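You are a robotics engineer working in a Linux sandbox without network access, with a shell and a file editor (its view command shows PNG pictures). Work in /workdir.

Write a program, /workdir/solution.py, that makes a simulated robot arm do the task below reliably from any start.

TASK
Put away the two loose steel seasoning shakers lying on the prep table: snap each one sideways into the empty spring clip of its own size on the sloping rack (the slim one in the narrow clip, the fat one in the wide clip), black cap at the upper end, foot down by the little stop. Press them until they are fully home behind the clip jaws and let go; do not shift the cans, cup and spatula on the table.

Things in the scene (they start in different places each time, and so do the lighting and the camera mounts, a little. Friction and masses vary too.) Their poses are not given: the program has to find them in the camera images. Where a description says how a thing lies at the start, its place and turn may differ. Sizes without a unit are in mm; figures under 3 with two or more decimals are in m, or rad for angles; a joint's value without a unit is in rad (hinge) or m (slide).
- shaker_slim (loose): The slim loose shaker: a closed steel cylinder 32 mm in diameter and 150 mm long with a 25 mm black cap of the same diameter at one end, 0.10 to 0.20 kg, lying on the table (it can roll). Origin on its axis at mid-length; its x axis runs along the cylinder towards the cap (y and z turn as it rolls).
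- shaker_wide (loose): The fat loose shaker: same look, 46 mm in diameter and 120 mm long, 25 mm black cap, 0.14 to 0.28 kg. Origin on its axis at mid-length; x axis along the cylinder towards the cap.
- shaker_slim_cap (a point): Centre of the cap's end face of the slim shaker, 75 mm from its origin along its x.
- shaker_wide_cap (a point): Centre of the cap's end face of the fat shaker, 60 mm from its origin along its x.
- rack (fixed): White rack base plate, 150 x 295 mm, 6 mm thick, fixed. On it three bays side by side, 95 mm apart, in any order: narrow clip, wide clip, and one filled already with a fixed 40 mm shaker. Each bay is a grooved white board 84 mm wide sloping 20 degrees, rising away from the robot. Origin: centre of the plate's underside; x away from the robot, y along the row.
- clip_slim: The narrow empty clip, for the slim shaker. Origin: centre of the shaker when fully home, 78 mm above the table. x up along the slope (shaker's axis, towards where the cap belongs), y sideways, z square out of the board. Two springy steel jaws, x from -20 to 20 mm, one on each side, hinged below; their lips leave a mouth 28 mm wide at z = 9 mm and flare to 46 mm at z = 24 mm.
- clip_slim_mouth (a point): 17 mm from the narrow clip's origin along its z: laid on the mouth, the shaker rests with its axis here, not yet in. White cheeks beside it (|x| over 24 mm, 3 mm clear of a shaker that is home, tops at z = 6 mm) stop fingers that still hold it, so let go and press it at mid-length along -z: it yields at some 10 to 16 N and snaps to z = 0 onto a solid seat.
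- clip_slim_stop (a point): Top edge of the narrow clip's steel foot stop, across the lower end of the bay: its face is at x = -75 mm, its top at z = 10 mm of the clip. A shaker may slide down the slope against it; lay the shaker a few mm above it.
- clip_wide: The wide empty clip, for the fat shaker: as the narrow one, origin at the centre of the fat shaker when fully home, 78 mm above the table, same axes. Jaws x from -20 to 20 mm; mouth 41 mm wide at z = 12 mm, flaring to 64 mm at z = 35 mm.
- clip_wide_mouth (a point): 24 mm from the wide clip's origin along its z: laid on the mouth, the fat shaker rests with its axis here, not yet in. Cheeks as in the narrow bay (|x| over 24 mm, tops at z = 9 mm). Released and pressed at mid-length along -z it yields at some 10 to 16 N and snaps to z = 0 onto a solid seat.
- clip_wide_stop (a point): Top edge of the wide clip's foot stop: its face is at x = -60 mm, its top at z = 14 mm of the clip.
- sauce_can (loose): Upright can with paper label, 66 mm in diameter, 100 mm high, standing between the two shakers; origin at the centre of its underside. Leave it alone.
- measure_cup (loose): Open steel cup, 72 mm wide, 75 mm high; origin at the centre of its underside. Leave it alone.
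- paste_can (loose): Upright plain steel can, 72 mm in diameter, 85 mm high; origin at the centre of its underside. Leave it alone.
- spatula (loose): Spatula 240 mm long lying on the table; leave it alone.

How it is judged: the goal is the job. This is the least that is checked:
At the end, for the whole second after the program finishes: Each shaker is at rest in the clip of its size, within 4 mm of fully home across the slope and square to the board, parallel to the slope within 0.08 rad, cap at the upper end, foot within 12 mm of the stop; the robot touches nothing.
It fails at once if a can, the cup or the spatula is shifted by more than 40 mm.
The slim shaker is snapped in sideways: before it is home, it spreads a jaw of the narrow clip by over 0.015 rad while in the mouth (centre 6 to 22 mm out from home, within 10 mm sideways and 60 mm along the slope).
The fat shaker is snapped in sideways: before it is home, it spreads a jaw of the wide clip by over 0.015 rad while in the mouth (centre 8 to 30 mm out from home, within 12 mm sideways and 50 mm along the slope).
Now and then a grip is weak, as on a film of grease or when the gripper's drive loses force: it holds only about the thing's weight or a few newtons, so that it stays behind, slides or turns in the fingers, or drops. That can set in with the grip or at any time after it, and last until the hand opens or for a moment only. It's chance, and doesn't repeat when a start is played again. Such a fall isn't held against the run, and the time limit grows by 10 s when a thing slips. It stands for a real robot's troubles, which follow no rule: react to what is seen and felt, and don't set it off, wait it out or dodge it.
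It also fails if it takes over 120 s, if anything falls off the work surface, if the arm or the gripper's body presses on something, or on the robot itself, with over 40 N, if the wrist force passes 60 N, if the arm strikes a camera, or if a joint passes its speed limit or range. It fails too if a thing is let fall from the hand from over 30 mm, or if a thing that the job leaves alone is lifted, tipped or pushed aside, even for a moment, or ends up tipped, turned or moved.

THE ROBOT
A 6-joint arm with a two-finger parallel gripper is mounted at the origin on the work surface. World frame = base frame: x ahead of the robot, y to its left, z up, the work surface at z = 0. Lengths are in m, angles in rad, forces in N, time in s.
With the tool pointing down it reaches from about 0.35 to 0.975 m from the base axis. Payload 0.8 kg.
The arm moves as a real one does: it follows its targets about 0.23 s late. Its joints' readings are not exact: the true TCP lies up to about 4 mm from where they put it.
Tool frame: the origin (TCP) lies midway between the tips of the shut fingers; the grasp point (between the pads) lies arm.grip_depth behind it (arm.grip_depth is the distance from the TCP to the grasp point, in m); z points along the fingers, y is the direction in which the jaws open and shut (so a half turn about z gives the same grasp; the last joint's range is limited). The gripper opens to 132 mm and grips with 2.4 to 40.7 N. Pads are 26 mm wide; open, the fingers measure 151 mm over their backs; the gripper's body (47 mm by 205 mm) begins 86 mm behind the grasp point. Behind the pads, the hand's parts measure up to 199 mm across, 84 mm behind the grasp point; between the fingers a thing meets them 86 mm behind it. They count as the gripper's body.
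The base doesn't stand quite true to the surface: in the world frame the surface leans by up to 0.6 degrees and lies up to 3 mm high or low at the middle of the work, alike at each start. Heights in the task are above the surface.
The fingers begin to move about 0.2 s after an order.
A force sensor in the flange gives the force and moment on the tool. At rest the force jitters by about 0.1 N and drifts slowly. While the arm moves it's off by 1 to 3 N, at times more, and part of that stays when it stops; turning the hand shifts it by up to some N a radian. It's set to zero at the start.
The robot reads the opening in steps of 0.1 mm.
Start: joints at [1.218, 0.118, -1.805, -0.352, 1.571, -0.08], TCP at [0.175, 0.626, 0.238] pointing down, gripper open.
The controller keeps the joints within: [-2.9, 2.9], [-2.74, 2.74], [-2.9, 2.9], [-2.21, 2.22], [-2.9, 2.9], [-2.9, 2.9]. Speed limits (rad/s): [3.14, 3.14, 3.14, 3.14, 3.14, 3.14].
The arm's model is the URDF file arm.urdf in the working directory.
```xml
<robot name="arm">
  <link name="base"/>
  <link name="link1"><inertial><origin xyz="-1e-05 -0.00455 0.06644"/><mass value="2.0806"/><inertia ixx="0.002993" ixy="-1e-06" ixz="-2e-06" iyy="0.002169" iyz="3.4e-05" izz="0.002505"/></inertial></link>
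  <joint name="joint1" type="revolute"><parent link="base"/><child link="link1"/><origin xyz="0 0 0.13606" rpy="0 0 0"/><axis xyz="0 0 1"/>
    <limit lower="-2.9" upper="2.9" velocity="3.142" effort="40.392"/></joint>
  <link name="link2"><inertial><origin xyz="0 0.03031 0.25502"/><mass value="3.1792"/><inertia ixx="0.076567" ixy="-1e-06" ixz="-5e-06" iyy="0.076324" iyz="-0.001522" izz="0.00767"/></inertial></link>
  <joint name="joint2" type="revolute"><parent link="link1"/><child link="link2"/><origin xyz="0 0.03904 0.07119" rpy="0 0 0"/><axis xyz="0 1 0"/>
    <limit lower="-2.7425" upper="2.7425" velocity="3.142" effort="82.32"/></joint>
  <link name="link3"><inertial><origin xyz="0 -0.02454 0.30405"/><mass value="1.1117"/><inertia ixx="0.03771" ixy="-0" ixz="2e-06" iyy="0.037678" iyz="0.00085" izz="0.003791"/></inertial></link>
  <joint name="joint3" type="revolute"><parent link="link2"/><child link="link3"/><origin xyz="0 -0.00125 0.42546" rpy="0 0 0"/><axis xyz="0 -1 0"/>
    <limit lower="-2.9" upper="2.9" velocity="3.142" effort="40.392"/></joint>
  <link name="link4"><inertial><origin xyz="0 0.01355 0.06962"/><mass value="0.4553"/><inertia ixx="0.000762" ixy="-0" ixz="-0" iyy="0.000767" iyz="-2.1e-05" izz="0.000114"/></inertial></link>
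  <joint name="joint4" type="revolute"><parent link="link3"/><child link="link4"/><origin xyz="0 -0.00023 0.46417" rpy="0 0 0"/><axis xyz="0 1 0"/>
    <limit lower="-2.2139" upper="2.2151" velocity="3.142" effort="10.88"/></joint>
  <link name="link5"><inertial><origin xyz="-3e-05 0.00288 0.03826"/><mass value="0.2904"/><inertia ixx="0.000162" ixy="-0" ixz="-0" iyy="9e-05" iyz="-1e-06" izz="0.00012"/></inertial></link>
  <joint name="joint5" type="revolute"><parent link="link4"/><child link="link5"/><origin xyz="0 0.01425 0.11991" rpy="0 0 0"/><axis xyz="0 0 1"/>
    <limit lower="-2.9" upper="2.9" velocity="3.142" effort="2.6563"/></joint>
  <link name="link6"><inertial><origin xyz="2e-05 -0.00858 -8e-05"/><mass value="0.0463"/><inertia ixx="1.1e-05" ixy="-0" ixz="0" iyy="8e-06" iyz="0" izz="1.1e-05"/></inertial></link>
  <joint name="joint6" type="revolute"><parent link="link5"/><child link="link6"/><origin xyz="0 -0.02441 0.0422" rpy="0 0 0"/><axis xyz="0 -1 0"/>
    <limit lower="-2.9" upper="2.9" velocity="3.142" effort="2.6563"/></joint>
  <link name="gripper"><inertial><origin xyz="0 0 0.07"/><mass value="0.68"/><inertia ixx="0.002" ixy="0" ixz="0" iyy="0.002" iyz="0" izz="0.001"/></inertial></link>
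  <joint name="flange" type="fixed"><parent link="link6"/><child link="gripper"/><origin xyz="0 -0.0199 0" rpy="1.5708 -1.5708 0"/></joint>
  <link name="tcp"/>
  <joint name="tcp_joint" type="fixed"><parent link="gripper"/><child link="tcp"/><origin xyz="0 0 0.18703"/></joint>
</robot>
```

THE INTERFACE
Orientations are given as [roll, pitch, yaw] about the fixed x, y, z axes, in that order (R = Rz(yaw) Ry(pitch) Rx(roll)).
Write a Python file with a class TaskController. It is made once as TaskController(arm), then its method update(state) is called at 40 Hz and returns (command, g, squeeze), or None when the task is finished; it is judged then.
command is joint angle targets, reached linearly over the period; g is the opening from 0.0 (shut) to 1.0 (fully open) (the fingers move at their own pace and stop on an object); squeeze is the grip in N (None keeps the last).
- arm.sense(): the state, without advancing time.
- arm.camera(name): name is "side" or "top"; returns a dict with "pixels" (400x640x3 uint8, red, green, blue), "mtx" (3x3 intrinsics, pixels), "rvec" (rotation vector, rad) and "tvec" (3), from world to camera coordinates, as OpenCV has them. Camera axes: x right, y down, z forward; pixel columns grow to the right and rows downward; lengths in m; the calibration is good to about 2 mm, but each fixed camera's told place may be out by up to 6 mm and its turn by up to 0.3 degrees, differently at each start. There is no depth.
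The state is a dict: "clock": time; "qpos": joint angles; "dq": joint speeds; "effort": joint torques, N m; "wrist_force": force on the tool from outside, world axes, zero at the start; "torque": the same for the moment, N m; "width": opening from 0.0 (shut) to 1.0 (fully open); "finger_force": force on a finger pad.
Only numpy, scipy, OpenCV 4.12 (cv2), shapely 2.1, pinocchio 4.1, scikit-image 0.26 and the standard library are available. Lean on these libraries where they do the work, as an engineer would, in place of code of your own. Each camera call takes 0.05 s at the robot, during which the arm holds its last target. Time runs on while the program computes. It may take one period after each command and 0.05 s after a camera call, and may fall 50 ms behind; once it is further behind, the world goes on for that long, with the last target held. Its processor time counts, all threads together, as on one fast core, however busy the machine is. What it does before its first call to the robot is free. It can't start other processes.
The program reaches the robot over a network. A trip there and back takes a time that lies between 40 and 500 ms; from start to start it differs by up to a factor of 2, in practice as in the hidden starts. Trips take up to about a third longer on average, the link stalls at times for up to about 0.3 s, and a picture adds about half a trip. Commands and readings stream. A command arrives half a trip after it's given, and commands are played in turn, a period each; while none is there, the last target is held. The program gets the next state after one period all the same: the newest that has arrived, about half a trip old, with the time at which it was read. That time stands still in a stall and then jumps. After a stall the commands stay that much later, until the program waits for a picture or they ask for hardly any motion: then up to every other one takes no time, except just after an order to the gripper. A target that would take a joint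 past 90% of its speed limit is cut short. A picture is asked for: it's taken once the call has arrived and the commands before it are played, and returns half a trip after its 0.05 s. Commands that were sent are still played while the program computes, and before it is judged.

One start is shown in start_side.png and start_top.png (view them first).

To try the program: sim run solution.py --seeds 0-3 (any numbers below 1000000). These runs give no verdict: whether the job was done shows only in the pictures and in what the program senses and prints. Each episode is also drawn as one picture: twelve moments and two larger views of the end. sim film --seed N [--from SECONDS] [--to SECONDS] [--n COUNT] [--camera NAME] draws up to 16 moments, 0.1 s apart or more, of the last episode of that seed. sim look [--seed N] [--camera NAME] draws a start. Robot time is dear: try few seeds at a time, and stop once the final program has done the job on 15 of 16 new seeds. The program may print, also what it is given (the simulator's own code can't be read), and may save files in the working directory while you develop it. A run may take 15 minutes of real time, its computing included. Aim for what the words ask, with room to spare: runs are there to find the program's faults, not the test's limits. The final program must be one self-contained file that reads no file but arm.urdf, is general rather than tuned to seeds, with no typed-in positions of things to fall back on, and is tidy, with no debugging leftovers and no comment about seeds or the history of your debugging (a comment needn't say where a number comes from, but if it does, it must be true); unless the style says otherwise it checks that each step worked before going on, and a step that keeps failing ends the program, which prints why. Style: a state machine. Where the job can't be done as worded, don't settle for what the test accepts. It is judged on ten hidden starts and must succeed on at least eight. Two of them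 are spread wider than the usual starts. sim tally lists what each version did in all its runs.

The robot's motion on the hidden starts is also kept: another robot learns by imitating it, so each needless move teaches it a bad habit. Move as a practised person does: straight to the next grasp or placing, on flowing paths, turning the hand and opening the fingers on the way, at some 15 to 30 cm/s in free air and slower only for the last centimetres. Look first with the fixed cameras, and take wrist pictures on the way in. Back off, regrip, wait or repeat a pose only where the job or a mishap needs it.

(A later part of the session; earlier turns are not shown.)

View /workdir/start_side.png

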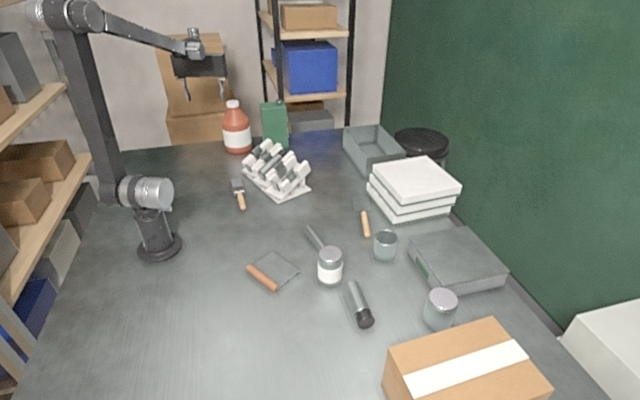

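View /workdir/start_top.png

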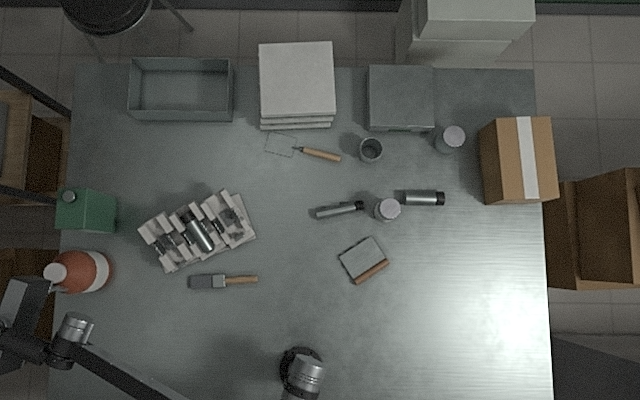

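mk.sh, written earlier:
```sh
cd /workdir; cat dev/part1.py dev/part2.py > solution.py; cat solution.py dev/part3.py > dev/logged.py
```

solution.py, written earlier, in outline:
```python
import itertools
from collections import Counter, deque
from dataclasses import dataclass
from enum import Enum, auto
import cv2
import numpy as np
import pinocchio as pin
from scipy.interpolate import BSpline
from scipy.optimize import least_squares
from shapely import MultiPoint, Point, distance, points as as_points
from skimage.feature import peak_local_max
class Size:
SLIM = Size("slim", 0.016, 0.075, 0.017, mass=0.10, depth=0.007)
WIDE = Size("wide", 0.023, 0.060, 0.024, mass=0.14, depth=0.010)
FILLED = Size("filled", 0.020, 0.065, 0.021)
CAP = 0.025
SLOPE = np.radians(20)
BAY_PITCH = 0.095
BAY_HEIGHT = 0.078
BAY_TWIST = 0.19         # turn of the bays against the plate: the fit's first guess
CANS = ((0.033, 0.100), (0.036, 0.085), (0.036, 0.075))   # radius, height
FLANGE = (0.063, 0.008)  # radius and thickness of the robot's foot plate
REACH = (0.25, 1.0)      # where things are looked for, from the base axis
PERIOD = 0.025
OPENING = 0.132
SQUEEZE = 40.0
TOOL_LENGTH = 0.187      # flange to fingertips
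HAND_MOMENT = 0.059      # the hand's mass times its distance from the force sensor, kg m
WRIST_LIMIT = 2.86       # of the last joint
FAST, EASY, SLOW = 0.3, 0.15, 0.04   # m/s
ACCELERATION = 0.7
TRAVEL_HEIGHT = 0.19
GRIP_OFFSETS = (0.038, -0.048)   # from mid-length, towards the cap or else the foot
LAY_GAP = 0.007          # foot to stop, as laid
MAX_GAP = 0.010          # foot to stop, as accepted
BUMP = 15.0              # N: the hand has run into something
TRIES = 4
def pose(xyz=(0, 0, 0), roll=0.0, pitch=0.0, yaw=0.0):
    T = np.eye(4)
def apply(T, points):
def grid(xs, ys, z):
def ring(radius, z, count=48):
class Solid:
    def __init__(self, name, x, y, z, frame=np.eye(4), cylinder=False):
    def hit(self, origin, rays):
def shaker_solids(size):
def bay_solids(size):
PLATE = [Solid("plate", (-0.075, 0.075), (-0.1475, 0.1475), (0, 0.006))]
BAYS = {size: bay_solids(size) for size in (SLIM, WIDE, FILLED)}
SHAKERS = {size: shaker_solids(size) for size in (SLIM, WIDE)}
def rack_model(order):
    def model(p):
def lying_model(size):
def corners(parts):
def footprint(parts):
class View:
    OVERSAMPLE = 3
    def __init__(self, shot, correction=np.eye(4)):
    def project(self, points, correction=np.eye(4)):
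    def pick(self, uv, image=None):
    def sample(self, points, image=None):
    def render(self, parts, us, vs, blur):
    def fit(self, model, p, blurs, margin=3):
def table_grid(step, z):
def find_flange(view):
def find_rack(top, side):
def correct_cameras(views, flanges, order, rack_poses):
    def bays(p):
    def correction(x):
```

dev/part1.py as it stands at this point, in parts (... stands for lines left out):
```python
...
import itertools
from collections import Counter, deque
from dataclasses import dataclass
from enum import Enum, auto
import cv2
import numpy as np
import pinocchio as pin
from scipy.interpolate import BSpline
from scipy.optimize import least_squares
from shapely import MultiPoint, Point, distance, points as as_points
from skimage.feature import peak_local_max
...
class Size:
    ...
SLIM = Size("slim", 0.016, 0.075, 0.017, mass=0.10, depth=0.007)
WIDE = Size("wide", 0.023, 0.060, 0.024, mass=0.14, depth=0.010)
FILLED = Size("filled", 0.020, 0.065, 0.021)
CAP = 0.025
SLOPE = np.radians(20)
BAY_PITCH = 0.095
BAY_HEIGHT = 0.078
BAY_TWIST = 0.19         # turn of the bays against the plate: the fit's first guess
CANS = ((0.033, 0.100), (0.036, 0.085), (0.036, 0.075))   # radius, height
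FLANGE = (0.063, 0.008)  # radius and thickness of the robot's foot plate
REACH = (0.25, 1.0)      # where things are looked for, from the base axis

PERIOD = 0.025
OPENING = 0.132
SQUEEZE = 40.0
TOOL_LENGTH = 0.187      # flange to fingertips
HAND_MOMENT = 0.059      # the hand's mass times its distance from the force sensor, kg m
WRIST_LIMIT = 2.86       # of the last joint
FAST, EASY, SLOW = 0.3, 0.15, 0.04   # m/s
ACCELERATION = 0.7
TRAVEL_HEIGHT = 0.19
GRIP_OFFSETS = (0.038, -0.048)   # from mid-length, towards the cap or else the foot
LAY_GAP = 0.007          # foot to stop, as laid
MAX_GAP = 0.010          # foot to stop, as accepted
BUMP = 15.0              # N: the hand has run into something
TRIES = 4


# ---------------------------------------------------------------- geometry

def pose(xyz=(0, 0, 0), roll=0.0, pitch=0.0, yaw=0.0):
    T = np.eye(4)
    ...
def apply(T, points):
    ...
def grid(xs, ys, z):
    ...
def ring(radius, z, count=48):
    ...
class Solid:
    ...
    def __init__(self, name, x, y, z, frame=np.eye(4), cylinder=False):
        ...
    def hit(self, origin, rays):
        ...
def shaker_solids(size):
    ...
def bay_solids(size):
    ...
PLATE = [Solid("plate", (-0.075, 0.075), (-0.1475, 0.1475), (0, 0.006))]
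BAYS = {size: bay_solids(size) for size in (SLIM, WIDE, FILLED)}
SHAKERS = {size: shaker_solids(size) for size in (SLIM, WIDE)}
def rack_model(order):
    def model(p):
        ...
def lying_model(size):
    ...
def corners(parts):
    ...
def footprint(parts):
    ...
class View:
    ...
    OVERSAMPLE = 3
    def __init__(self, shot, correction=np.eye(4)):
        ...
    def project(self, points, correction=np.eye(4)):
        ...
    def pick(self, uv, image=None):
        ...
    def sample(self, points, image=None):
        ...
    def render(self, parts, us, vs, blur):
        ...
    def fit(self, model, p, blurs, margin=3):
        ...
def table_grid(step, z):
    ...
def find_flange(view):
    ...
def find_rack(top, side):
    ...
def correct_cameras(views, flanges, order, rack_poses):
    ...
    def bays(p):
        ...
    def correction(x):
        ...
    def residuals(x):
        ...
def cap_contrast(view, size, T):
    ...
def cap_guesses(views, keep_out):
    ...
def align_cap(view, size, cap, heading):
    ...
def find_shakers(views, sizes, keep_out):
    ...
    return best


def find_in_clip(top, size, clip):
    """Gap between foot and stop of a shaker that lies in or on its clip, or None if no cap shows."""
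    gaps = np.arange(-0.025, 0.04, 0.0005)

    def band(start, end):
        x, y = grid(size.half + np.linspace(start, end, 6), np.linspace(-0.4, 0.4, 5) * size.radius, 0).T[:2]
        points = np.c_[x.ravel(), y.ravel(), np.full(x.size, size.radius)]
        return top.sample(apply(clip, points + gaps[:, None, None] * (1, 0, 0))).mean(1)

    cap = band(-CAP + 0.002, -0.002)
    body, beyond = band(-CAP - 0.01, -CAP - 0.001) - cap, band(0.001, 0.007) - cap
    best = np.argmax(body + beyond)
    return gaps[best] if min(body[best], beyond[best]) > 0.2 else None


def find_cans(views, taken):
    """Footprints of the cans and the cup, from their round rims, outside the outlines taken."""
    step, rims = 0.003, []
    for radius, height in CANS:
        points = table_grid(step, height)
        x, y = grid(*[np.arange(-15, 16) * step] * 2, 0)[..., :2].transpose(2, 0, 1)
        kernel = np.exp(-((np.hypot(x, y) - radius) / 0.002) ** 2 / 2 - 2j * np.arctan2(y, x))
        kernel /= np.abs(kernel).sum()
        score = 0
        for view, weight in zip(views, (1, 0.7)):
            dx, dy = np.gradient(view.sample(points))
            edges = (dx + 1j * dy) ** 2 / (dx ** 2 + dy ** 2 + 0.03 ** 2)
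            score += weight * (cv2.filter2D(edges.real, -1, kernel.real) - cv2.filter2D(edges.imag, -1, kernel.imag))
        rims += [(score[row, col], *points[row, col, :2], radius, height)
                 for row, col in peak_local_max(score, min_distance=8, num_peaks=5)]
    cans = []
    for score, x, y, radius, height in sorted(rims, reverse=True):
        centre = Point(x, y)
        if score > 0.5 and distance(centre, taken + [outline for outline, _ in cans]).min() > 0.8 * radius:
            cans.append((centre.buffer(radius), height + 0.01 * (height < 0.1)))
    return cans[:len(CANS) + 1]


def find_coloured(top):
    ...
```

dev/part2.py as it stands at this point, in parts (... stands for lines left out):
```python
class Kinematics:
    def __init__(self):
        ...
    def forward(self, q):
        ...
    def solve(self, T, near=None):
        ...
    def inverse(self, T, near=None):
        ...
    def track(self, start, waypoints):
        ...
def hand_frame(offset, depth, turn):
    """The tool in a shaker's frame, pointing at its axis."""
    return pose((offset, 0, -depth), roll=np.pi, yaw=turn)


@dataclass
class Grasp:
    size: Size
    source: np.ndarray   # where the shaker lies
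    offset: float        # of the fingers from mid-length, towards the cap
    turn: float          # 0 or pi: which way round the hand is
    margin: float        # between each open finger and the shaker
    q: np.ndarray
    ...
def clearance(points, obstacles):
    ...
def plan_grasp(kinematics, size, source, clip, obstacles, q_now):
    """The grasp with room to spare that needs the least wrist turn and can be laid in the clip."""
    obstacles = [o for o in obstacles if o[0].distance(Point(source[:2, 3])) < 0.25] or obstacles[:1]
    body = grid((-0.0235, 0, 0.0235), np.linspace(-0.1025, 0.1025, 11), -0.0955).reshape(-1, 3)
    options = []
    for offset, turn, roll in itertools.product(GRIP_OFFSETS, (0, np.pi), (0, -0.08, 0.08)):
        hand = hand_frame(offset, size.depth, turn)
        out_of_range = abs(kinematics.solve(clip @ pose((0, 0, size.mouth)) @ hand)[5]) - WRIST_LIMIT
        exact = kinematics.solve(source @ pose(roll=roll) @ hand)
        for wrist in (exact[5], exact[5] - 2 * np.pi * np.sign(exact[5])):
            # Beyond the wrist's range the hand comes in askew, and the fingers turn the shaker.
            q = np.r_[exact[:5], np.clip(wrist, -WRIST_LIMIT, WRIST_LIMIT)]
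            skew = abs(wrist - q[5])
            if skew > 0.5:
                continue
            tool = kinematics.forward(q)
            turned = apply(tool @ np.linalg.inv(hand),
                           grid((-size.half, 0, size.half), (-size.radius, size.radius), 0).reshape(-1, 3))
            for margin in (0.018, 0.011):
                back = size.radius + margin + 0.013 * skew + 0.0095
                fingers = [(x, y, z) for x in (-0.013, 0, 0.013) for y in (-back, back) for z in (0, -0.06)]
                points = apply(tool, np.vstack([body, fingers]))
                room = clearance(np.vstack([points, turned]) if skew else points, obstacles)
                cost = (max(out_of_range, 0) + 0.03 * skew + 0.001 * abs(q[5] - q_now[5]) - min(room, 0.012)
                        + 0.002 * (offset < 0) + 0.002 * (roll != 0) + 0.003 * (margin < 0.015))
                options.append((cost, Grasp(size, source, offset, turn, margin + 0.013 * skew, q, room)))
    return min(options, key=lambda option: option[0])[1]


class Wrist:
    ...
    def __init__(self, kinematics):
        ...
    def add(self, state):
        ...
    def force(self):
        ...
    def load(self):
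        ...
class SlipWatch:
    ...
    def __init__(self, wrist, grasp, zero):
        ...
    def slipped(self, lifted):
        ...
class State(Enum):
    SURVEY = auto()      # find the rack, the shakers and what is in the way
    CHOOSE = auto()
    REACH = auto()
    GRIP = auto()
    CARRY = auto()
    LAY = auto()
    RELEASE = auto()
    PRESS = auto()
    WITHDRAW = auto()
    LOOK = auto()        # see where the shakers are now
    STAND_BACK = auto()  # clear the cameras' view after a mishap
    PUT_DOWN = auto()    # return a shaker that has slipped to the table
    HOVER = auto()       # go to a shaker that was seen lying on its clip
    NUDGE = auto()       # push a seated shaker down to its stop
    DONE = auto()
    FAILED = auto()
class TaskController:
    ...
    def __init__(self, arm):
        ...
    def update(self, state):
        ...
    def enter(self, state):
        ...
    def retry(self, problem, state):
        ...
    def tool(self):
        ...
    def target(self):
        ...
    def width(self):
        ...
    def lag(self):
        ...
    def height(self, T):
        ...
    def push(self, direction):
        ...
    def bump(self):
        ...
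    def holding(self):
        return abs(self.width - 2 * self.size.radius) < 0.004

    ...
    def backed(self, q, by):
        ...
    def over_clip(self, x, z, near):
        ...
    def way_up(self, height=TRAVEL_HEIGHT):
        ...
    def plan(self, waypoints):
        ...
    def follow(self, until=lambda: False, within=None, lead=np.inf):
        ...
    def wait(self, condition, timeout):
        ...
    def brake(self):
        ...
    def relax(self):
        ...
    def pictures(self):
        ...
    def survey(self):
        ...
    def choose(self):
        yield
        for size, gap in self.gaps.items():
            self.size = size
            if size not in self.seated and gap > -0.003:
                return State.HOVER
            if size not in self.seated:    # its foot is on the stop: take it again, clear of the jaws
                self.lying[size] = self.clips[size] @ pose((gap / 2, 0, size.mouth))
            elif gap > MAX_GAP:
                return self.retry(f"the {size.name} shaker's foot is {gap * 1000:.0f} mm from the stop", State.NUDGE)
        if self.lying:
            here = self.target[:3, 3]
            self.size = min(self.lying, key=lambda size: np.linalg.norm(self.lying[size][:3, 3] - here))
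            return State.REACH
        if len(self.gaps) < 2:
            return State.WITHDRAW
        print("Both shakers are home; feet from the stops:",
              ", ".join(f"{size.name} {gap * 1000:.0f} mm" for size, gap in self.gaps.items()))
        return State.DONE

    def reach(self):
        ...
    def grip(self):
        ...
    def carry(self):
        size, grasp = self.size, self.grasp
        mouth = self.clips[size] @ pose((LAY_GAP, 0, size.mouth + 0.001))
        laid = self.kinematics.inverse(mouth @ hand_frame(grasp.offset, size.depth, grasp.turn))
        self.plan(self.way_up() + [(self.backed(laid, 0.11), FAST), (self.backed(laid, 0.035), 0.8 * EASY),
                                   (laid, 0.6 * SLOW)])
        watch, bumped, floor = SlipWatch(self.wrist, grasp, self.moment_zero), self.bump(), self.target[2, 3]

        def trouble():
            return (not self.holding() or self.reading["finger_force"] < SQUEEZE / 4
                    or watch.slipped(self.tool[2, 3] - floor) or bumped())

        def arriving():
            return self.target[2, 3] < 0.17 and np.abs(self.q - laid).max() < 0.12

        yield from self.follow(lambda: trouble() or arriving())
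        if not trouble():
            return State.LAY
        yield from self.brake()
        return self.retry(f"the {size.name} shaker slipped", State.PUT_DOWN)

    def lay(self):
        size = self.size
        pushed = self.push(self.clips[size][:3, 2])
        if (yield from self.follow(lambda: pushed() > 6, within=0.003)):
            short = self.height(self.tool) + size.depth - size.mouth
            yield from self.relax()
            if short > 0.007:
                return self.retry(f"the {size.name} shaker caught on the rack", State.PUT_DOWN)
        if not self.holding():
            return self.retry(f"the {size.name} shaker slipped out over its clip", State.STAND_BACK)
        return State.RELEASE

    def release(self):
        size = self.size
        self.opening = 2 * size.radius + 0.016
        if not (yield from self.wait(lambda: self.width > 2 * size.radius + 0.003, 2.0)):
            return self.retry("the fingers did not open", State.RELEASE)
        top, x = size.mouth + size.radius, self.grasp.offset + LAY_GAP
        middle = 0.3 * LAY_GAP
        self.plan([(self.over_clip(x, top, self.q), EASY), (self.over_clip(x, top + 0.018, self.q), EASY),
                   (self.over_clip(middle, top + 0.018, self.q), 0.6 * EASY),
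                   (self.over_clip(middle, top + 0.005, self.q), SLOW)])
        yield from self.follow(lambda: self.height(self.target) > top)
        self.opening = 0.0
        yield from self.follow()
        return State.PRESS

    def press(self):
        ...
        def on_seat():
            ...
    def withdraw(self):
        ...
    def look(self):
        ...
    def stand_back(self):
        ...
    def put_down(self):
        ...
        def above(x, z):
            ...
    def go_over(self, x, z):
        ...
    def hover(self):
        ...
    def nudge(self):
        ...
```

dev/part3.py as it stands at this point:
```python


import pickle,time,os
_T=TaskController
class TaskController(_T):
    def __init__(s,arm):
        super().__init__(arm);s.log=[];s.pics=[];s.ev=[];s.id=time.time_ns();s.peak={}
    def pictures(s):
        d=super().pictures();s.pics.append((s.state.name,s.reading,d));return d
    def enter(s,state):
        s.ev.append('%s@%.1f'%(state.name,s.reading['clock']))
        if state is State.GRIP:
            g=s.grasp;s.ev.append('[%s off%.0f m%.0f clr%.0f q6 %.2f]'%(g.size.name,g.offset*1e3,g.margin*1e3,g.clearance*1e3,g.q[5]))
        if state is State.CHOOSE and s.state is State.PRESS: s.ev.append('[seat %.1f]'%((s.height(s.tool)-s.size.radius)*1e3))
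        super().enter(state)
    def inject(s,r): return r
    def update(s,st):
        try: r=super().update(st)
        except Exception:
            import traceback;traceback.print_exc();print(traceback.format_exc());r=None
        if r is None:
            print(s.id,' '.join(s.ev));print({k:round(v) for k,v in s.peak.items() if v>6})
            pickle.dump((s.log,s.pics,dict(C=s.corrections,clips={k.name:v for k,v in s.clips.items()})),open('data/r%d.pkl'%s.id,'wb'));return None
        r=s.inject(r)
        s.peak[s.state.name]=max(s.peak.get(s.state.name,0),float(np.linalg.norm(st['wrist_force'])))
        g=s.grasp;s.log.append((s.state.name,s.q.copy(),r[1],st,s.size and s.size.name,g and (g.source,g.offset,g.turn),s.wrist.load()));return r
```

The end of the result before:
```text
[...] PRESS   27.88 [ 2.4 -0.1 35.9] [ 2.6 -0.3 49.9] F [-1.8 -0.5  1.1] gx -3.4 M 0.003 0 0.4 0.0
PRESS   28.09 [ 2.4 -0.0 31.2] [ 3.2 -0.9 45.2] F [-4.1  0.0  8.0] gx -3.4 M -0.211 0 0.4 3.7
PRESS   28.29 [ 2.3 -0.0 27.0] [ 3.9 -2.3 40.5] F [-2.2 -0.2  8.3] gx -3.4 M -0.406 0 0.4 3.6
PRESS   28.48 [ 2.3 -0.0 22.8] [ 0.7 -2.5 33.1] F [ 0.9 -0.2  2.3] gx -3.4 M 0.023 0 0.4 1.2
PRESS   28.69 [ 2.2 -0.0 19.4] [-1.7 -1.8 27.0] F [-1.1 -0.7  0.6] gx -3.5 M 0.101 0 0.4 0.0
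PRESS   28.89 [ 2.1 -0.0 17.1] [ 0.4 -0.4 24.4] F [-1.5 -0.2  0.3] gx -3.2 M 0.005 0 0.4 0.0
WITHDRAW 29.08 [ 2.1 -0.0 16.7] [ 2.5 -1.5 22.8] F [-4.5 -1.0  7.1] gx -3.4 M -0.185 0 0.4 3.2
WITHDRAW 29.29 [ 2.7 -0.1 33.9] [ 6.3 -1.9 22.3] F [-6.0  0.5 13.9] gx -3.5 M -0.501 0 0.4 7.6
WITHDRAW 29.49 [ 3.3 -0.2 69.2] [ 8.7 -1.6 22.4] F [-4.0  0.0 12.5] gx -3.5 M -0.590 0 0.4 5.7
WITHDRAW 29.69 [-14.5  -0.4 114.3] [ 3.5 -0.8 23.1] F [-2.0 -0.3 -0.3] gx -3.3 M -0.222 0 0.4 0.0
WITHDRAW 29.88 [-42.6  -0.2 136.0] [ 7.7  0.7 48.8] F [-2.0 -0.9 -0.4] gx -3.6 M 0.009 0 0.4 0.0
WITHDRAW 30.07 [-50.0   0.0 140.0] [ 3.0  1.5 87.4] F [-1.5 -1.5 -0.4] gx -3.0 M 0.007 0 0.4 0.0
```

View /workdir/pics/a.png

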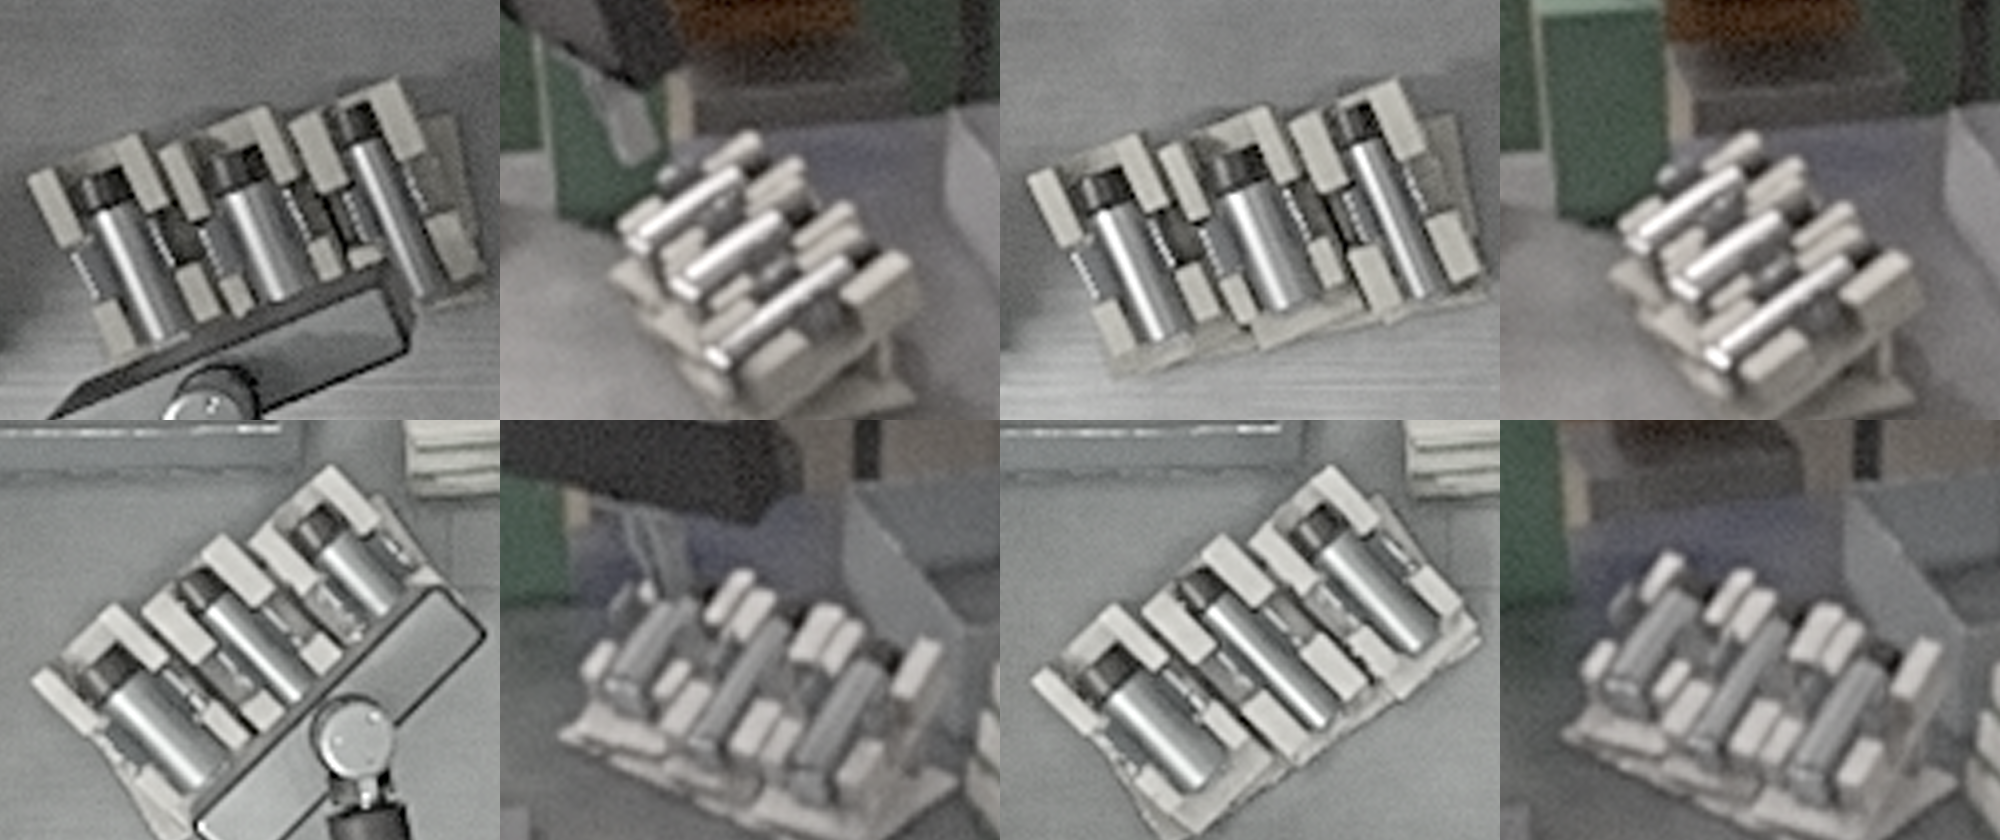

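```bash
cd /workdir/dev; python - <<'E'
s=open('part1.py').read()
a=s.index("    def band(start, end):");b=s.index("def find_cans")
s=s[:a]+'''    def band(start, end):
        """Brightness of the barrel's upper side between two places along it, at each gap."""
        x, y = grid(np.linspace(start, end, 6), np.linspace(-0.6, 0.6, 7) * size.radius, 0).T[:2]
        points = np.c_[x.ravel(), y.ravel(), np.sqrt(size.radius ** 2 - y.ravel() ** 2)]
        return top.sample(apply(clip, points + gaps[:, None, None] * (1, 0, 0))).mean(1)

    edge = size.half - CAP
    cap, body, middle = band(edge + 0.002, size.half - 0.003), band(edge - 0.01, edge - 0.002), band(-0.015, 0.015)
    step = band(edge - 0.005, edge) - band(edge, edge + 0.005)
    step[(body - cap < 0.2) | (middle - cap < 0.6 * (body - cap))] = 0    # an empty clip is dark in the middle
    return gaps[step.argmax()] if step.max() > 0.15 else None


'''+s[b:]
open('part1.py','w').write(s)
s=open('part2.py').read()
s=s.replace('''    margin: float        # between each open finger and the shaker
''','''    skew: float          # further turn of the hand against the shaker
    margin: float        # between each open finger and the shaker
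''')
s=s.replace("comes in askew, and the fingers turn the shaker.","comes in askew; the fingers turn the shaker part of the way.")
s=s.replace("Grasp(size, source, offset, turn, margin + 0.013 * skew, q, room)","Grasp(size, source, offset, turn, wrist - q[5], margin + 0.013 * skew, q, room)")
s=s.replace("return abs(self.width - 2 * self.size.radius) < 0.004","return -0.004 < self.width - 2 * self.size.radius < 0.004 + PAD * abs(self.grasp.skew)")
s=s.replace('''        laid = self.kinematics.inverse(mouth @ hand_frame(grasp.offset, size.depth, grasp.turn))
''','''        skew = np.sign(grasp.skew) * min(abs(grasp.skew), max(self.width - 2 * size.radius, 0) / PAD)
        laid = self.kinematics.inverse(mouth @ hand_frame(grasp.offset, size.depth, grasp.turn + skew))
''')
s=s.replace('''        if (yield from self.follow(lambda: pushed() > 6, within=0.003)):
            short = self.height(self.tool) + size.depth - size.mouth
            yield from self.relax()
            if short > 0.007:
''','''
        def short():
            return self.height(self.tool) + size.depth - size.mouth

        yield from self.follow(lambda: pushed() > 6 or (not self.track and short() < 0.004), within=0.002)
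        if pushed() > 6:
            caught = short() > 0.007
            yield from self.relax()
            if caught:
''')
s=s.replace('''        self.opening = 2 * size.radius + 0.016
        if not (yield from self.wait(lambda: self.width > 2 * size.radius + 0.003, 2.0)):
            return self.retry("the fingers did not open", State.RELEASE)
''','''        self.opening = self.width + 0.016
        if not (yield from self.wait(lambda: self.width > self.opening - 0.012, 2.0)):
            return self.retry("the fingers did not open", State.RELEASE)
''')
open('part2.py','w').write(s)
s=open('part1.py').read()
s=s.replace("SQUEEZE = 40.0\n","SQUEEZE = 40.0\nPAD = 0.026\n");open('part1.py','w').write(s)
s=open('part3.py').read()
s=s.replace("        if state is State.CHOOSE and","        if state is State.LAY: s.ev.append('[w %.1f sk %.2f]'%(s.width*1e3,s.grasp.skew))\n        if state is State.CHOOSE and");open('part3.py','w').write(s)
E
sh mk.sh; cd ..; cat > dev/t5.py <<'E'
import pickle,glob,sys,numpy as np
sys.path.insert(0,'.')
from solution import *
for f in sorted(glob.glob('data/[rl]*.pkl')):
    log,pics,info=pickle.load(open(f,'rb'))
    if 'clips' not in info: continue
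    print(f[-10:-4],[[(lambda g:g if g is None else round(float(g)*1e3,1))(find_in_clip(View(d[0],info['C'][0]),z,info['clips'][z.name])) for z in (SLIM,WIDE)] for tag,st,d in pics])
K=Kinematics();T=pose((.5,0,.02),yaw=3.1);g=plan_grasp(K,WIDE,T,pose((.5,.3,.078),pitch=-SLOPE,yaw=.47),[(Point(2,2),.1)],np.zeros(6))
M=np.linalg.inv(T)@K.forward(g.q)@np.linalg.inv(hand_frame(g.offset,.01,g.turn));print(g.skew,np.arctan2(M[1,0],M[0,0]),g.q)
E
python dev/t5.py
```

```text
112520 [[None, None], [None, None], [6.5, None], [-0.5, None], [-0.5, -2.0], [-0.5, 0.5]]
121289 [[None, None], [1.0, 1.5]]
618327 [[None, None], [-3.0, -3.0], [-3.0, -3.5], [-3.0, -3.5], [-3.0, -3.5]]
921011 [[None, None], [-3.5, -2.5], [-3.5, -2.5], [-3.5, -2.5], [-3.5, -2.5]]
661417 [[None, None], [-0.5, 0.0]]
0.21423051344084998 0.21423051398424736 [-0.10895112  0.10340557 -2.46148367 -0.99409267  1.57079999  2.86      ]
```

```bash
cd /workdir; cat > dev/t6.py <<'E'
import pickle,glob,sys,numpy as np
sys.path.insert(0,'.')
from solution import *
np.set_printoptions(precision=1,suppress=True)
for f in sorted(glob.glob('data/c*.pkl')):
    d=pickle.load(open(f,'rb'));out=[]
    for k in '01':
        sh=[d['top'+k],d['side'+k]];V=[View(s) for s in sh];o,ps=find_rack(*V);C,p=correct_cameras(V,[find_flange(v) for v in V],o,ps)
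        i=1+o.index(FILLED)
        out+=[find_in_clip(View(sh[0],C[0]),FILLED,rack_model(o)(p)[i][1]),find_in_clip(V[0],FILLED,rack_model(o)(ps[0])[i][1])]
    print(np.array(out)*1e3,p*1e3)
E
OMP_NUM_THREADS=1 python dev/t6.py
```

```text
[-1.5 -1.5 -1.  -1.5] [529.7 324.7 214.2 180.7]
[-1.5 -2.  -1.5 -2. ] [588.2 248.2 571.2 199. ]
[-3. -3. -3. -3.] [537.1 319.9 231.2 191.3]
[2.  1.5 2.  1.5] [441.  268.  430.4 197.9]
[ 0.  -0.5  0.  -0.5] [531.3 321.  233.1 203.8]
[-3. -3. -3. -3.] [522.1 383.4 304.  202.3]
[-2. -2. -2. -2.] [469.7 325.7 348.7 196.7]
[0. 0. 0. 0.] [547.1 282.7 291.8 194.9]
[-3.5 -3.5 -3.5 -3.5] [506.3 229.3 519.9 190.7]
[-1.5 -1.5 -1.5 -1.5] [566.1 326.6 504.3 204.6]
[-1.5 -1.5 -1.5 -1. ] [490.8 311.9 223.1 184.8]
[-3.  -3.5 -3.  -3.5] [473.7 187.2 260.1 187.9]
```

```bash
cd /workdir; sed -i 's/^MAX_GAP = 0.010/MAX_GAP = 0.009/' dev/part1.py; sed -i 's/gap > -0.003/gap > -0.006/' dev/part2.py; sh dev/mk.sh; sim run dev/logged.py --seeds 2,4-10 | grep -v drawn
```

```text
seed 2: ran (30.35 s, 1.28 s of it while the program computed)
  peaks (forces smoothed over 0.04 s; joint_speed as a share of its limit): {'wrist_N': 14.15, 'joint_speed': 0.5}
  printed:
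    Both shakers are home; feet from the stops: slim -0 mm, wide 0 mm
    1799215140040663508 CHOOSE@0.0 REACH@1.9 GRIP@6.7 [slim off38 m18 clr47 q6 -0.45] CARRY@7.3 LAY@9.9 [w 31.3 sk 0.00] RELEASE@10.9 PRESS@12.3 CHOOSE@13.9 [seat -0.7] REACH@13.9 GRIP@18.4 [wide off38 m21 clr16 q6 2.86] CARRY@19.1 LAY@22.4 [w 49.7 sk 0.21] RELEASE@23.4 PRESS@24.9 CHOOSE@26.9 [seat -0.3] WITHDRAW@26.9 LOOK@28.0 CHOOSE@28.8 DONE@28.8
    {'CHOOSE': 8, 'REACH': 22, 'RELEASE': 6, 'PRESS': 11, 'WITHDRAW': 19}
seed 4: ran (66.84 s, 1.91 s of it while the program computed)
  peaks (forces smoothed over 0.04 s; joint_speed as a share of its limit): {'wrist_N': 13.71, 'joint_speed': 0.32}
  printed:
    21.2 s: the slim shaker slipped
    35.3 s: the slim shaker slipped
    51.2 s: the slim shaker slipped
    Giving up: the slim shaker slipped, 4 times.
    1799215140041223715 CHOOSE@0.0 REACH@1.7 GRIP@6.5 [wide off38 m18 clr52 q6 0.62] CARRY@7.1 LAY@10.0 [w 45.3 sk 0.00] RELEASE@11.1 PRESS@12.6 CHOOSE@14.5 [seat -0.4] REACH@14.5 GRIP@19.4 [slim off38 m18 clr25 q6 1.66] CARRY@20.1 PUT_DOWN@21.2 STAND_BACK@25.7 LOOK@28.5 LOOK@29.4 CHOOSE@30.3 REACH@30.3 GRIP@33.5 [slim off38 m18 clr25 q6 1.67] CARRY@34.1 PUT_DOWN@35.3 STAND_BACK@40.0 LOOK@42.8 LOOK@43.6 LOOK@44.5 LOOK@45.3 CHOOSE@46.2 REACH@46.3 GRIP@49.4 [slim off38 m18 clr22 q6 1.67] CARRY@50.1 PUT_DOWN@51.2 STAND_BACK@55.7 LOOK@58.5 LOOK@59.4 CHOOSE@60.3 REACH@60.3 GRIP@63.5 [slim off38 m18 clr18 q6 1.71] CARRY@64.1 FAILED@65.3
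    {'CHOOSE': 7, 'REACH': 17, 'GRIP': 7, 'CARRY': 8, 'LAY': 6, 'PRESS': 10, 'PUT_DOWN': 9, 'STAND_BACK': 8, 'LOOK': 8}
seed 5: ran (32.32 s, 1.02 s of it while the program computed)
  peaks (forces smoothed over 0.04 s; joint_speed as a share of its limit): {'wrist_N': 13.73, 'joint_speed': 0.29}
  printed:
    Both shakers are home; feet from the stops: slim -3 mm, wide -2 mm
    1799215139897007728 CHOOSE@0.0 REACH@1.9 GRIP@6.3 [slim off38 m18 clr98 q6 -0.38] CARRY@7.1 LAY@9.8 [w 31.3 sk 0.00] RELEASE@11.0 PRESS@12.5 CHOOSE@14.4 [seat 0.1] REACH@14.4 GRIP@19.4 [wide off38 m18 clr36 q6 -1.85] CARRY@20.1 LAY@23.3 [w 45.3 sk 0.00] RELEASE@24.5 PRESS@26.0 CHOOSE@28.4 [seat -1.2] WITHDRAW@28.4 LOOK@29.6 CHOOSE@30.7 DONE@30.7
    {'CHOOSE': 8, 'REACH': 14, 'PRESS': 9, 'WITHDRAW': 14}
seed 6: ran (58.81 s, 1.64 s of it while the program computed)
  peaks (forces smoothed over 0.04 s; joint_speed as a share of its limit): {'wrist_N': 15.91, 'joint_speed': 0.61}
  printed:
    7.1 s: the slim shaker slipped
    32.2 s: the wide shaker caught on the rack
    Both shakers are home; feet from the stops: slim -2 mm, wide -1 mm
    1799215139973320434 CHOOSE@0.0 REACH@1.7 GRIP@6.0 [slim off38 m18 clr56 q6 2.86] CARRY@6.7 PUT_DOWN@7.1 STAND_BACK@7.6 LOOK@10.2 LOOK@11.2 CHOOSE@12.2 REACH@12.2 GRIP@15.5 [slim off38 m18 clr56 q6 2.86] CARRY@16.1 LAY@18.7 [w 31.3 sk 0.01] RELEASE@19.9 PRESS@21.3 CHOOSE@22.9 [seat 1.1] REACH@22.9 GRIP@27.4 [wide off38 m18 clr41 q6 -2.15] CARRY@28.1 LAY@31.0 [w 45.3 sk 0.00] PUT_DOWN@32.2 STAND_BACK@39.2 LOOK@41.9 LOOK@42.8 CHOOSE@43.6 REACH@43.8 GRIP@46.9 [wide off38 m18 clr43 q6 -2.15] CARRY@47.6 LAY@50.6 [w 45.4 sk 0.00] RELEASE@51.6 PRESS@53.0 CHOOSE@54.9 [seat 0.5] WITHDRAW@54.9 LOOK@56.4 CHOOSE@57.3 DONE@57.3
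    {'CHOOSE': 9, 'REACH': 15, 'GRIP': 7, 'CARRY': 9, 'PUT_DOWN': 10, 'STAND_BACK': 8, 'LOOK': 8, 'LAY': 6, 'PRESS': 10, 'WITHDRAW': 21}
seed 7: ran (45.43 s, 2.5 s of it while the program computed)
  peaks (forces smoothed over 0.04 s; joint_speed as a share of its limit): {'wrist_N': 13.09, 'joint_speed': 0.61}
  printed:
    7.5 s: the slim shaker slipped
    Both shakers are home; feet from the stops: slim 0 mm, wide 0 mm
    1799215167074770687 CHOOSE@0.0 REACH@1.9 GRIP@6.4 [slim off38 m18 clr106 q6 2.06] CARRY@7.0 PUT_DOWN@7.5 STAND_BACK@12.7 LOOK@15.4 LOOK@16.4 LOOK@17.7 CHOOSE@19.0 REACH@19.0 GRIP@22.1 [slim off38 m18 clr103 q6 2.08] CARRY@22.8 LAY@25.1 [w 31.6 sk 0.00] RELEASE@26.2 PRESS@27.6 CHOOSE@29.3 [seat -1.1] REACH@29.3 GRIP@33.0 [wide off38 m18 clr15 q6 2.38] CARRY@33.6 LAY@37.2 [w 45.3 sk 0.00] RELEASE@38.3 PRESS@39.8 CHOOSE@41.8 [seat -0.2] WITHDRAW@41.8 LOOK@42.9 CHOOSE@43.9 DONE@43.9
    {'CHOOSE': 9, 'REACH': 19, 'CARRY': 7, 'PRESS': 10, 'WITHDRAW': 14}
seed 8: ran (28.57 s, 1.42 s of it while the program computed)
  peaks (forces smoothed over 0.04 s; joint_speed as a share of its limit): {'wrist_N': 23.24, 'joint_speed': 0.28}
  printed:
    Both shakers are home; feet from the stops: slim -5 mm, wide -4 mm
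    1799215167807698019 CHOOSE@0.0 REACH@2.1 GRIP@6.7 [wide off38 m18 clr43 q6 -1.10] CARRY@7.3 LAY@9.4 [w 45.3 sk 0.00] RELEASE@10.4 PRESS@11.8 CHOOSE@13.8 [seat 0.2] REACH@13.8 GRIP@17.7 [slim off38 m18 clr20 q6 0.44] CARRY@18.4 LAY@21.1 [w 31.3 sk 0.00] RELEASE@22.2 PRESS@23.6 CHOOSE@25.0 [seat 1.0] WITHDRAW@25.0 LOOK@26.2 CHOOSE@27.0 DONE@27.1
    {'CHOOSE': 8, 'REACH': 18, 'GRIP': 10, 'CARRY': 10, 'LAY': 8, 'PRESS': 9, 'WITHDRAW': 23}
seed 9: ran (30.37 s, 1.44 s of it while the program computed)
  peaks (forces smoothed over 0.04 s; joint_speed as a share of its limit): {'wrist_N': 14.55, 'joint_speed': 0.43}
  printed:
    Both shakers are home; feet from the stops: slim -2 mm, wide -1 mm
    1799215193465163109 CHOOSE@0.0 REACH@2.1 GRIP@6.8 [wide off38 m18 clr36 q6 0.90] CARRY@7.5 LAY@9.6 [w 45.3 sk 0.00] RELEASE@10.7 PRESS@12.2 CHOOSE@14.3 [seat -1.2] REACH@14.3 GRIP@18.2 [slim off38 m18 clr54 q6 2.01] CARRY@18.9 LAY@22.6 [w 31.5 sk 0.00] RELEASE@23.9 PRESS@25.3 CHOOSE@26.8 [seat -0.1] WITHDRAW@26.8 LOOK@28.0 CHOOSE@28.8 DONE@28.8
    {'CHOOSE': 10, 'REACH': 15, 'GRIP': 6, 'CARRY': 8, 'PRESS': 13, 'WITHDRAW': 22}
seed 10: ran (31.71 s, 1.07 s of it while the program computed)
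  peaks (forces smoothed over 0.04 s; joint_speed as a share of its limit): {'wrist_N': 19.03, 'joint_speed': 0.29}
  printed:
    Both shakers are home; feet from the stops: slim -3 mm, wide -3 mm
    1799215199791251401 CHOOSE@0.0 REACH@2.0 GRIP@7.0 [slim off38 m18 clr40 q6 0.44] CARRY@7.8 LAY@10.1 [w 31.3 sk 0.00] RELEASE@11.3 PRESS@12.8 CHOOSE@14.7 [seat -0.6] REACH@14.7 GRIP@18.8 [wide off38 m18 clr14 q6 -1.26] CARRY@19.6 LAY@22.4 [w 45.3 sk 0.00] RELEASE@23.7 PRESS@25.2 CHOOSE@27.6 [seat -0.7] WITHDRAW@27.6 LOOK@28.9 CHOOSE@30.0 DONE@30.1
    {'CHOOSE': 7, 'REACH': 18, 'RELEASE': 7, 'PRESS': 8, 'WITHDRAW': 18}
8 run
```

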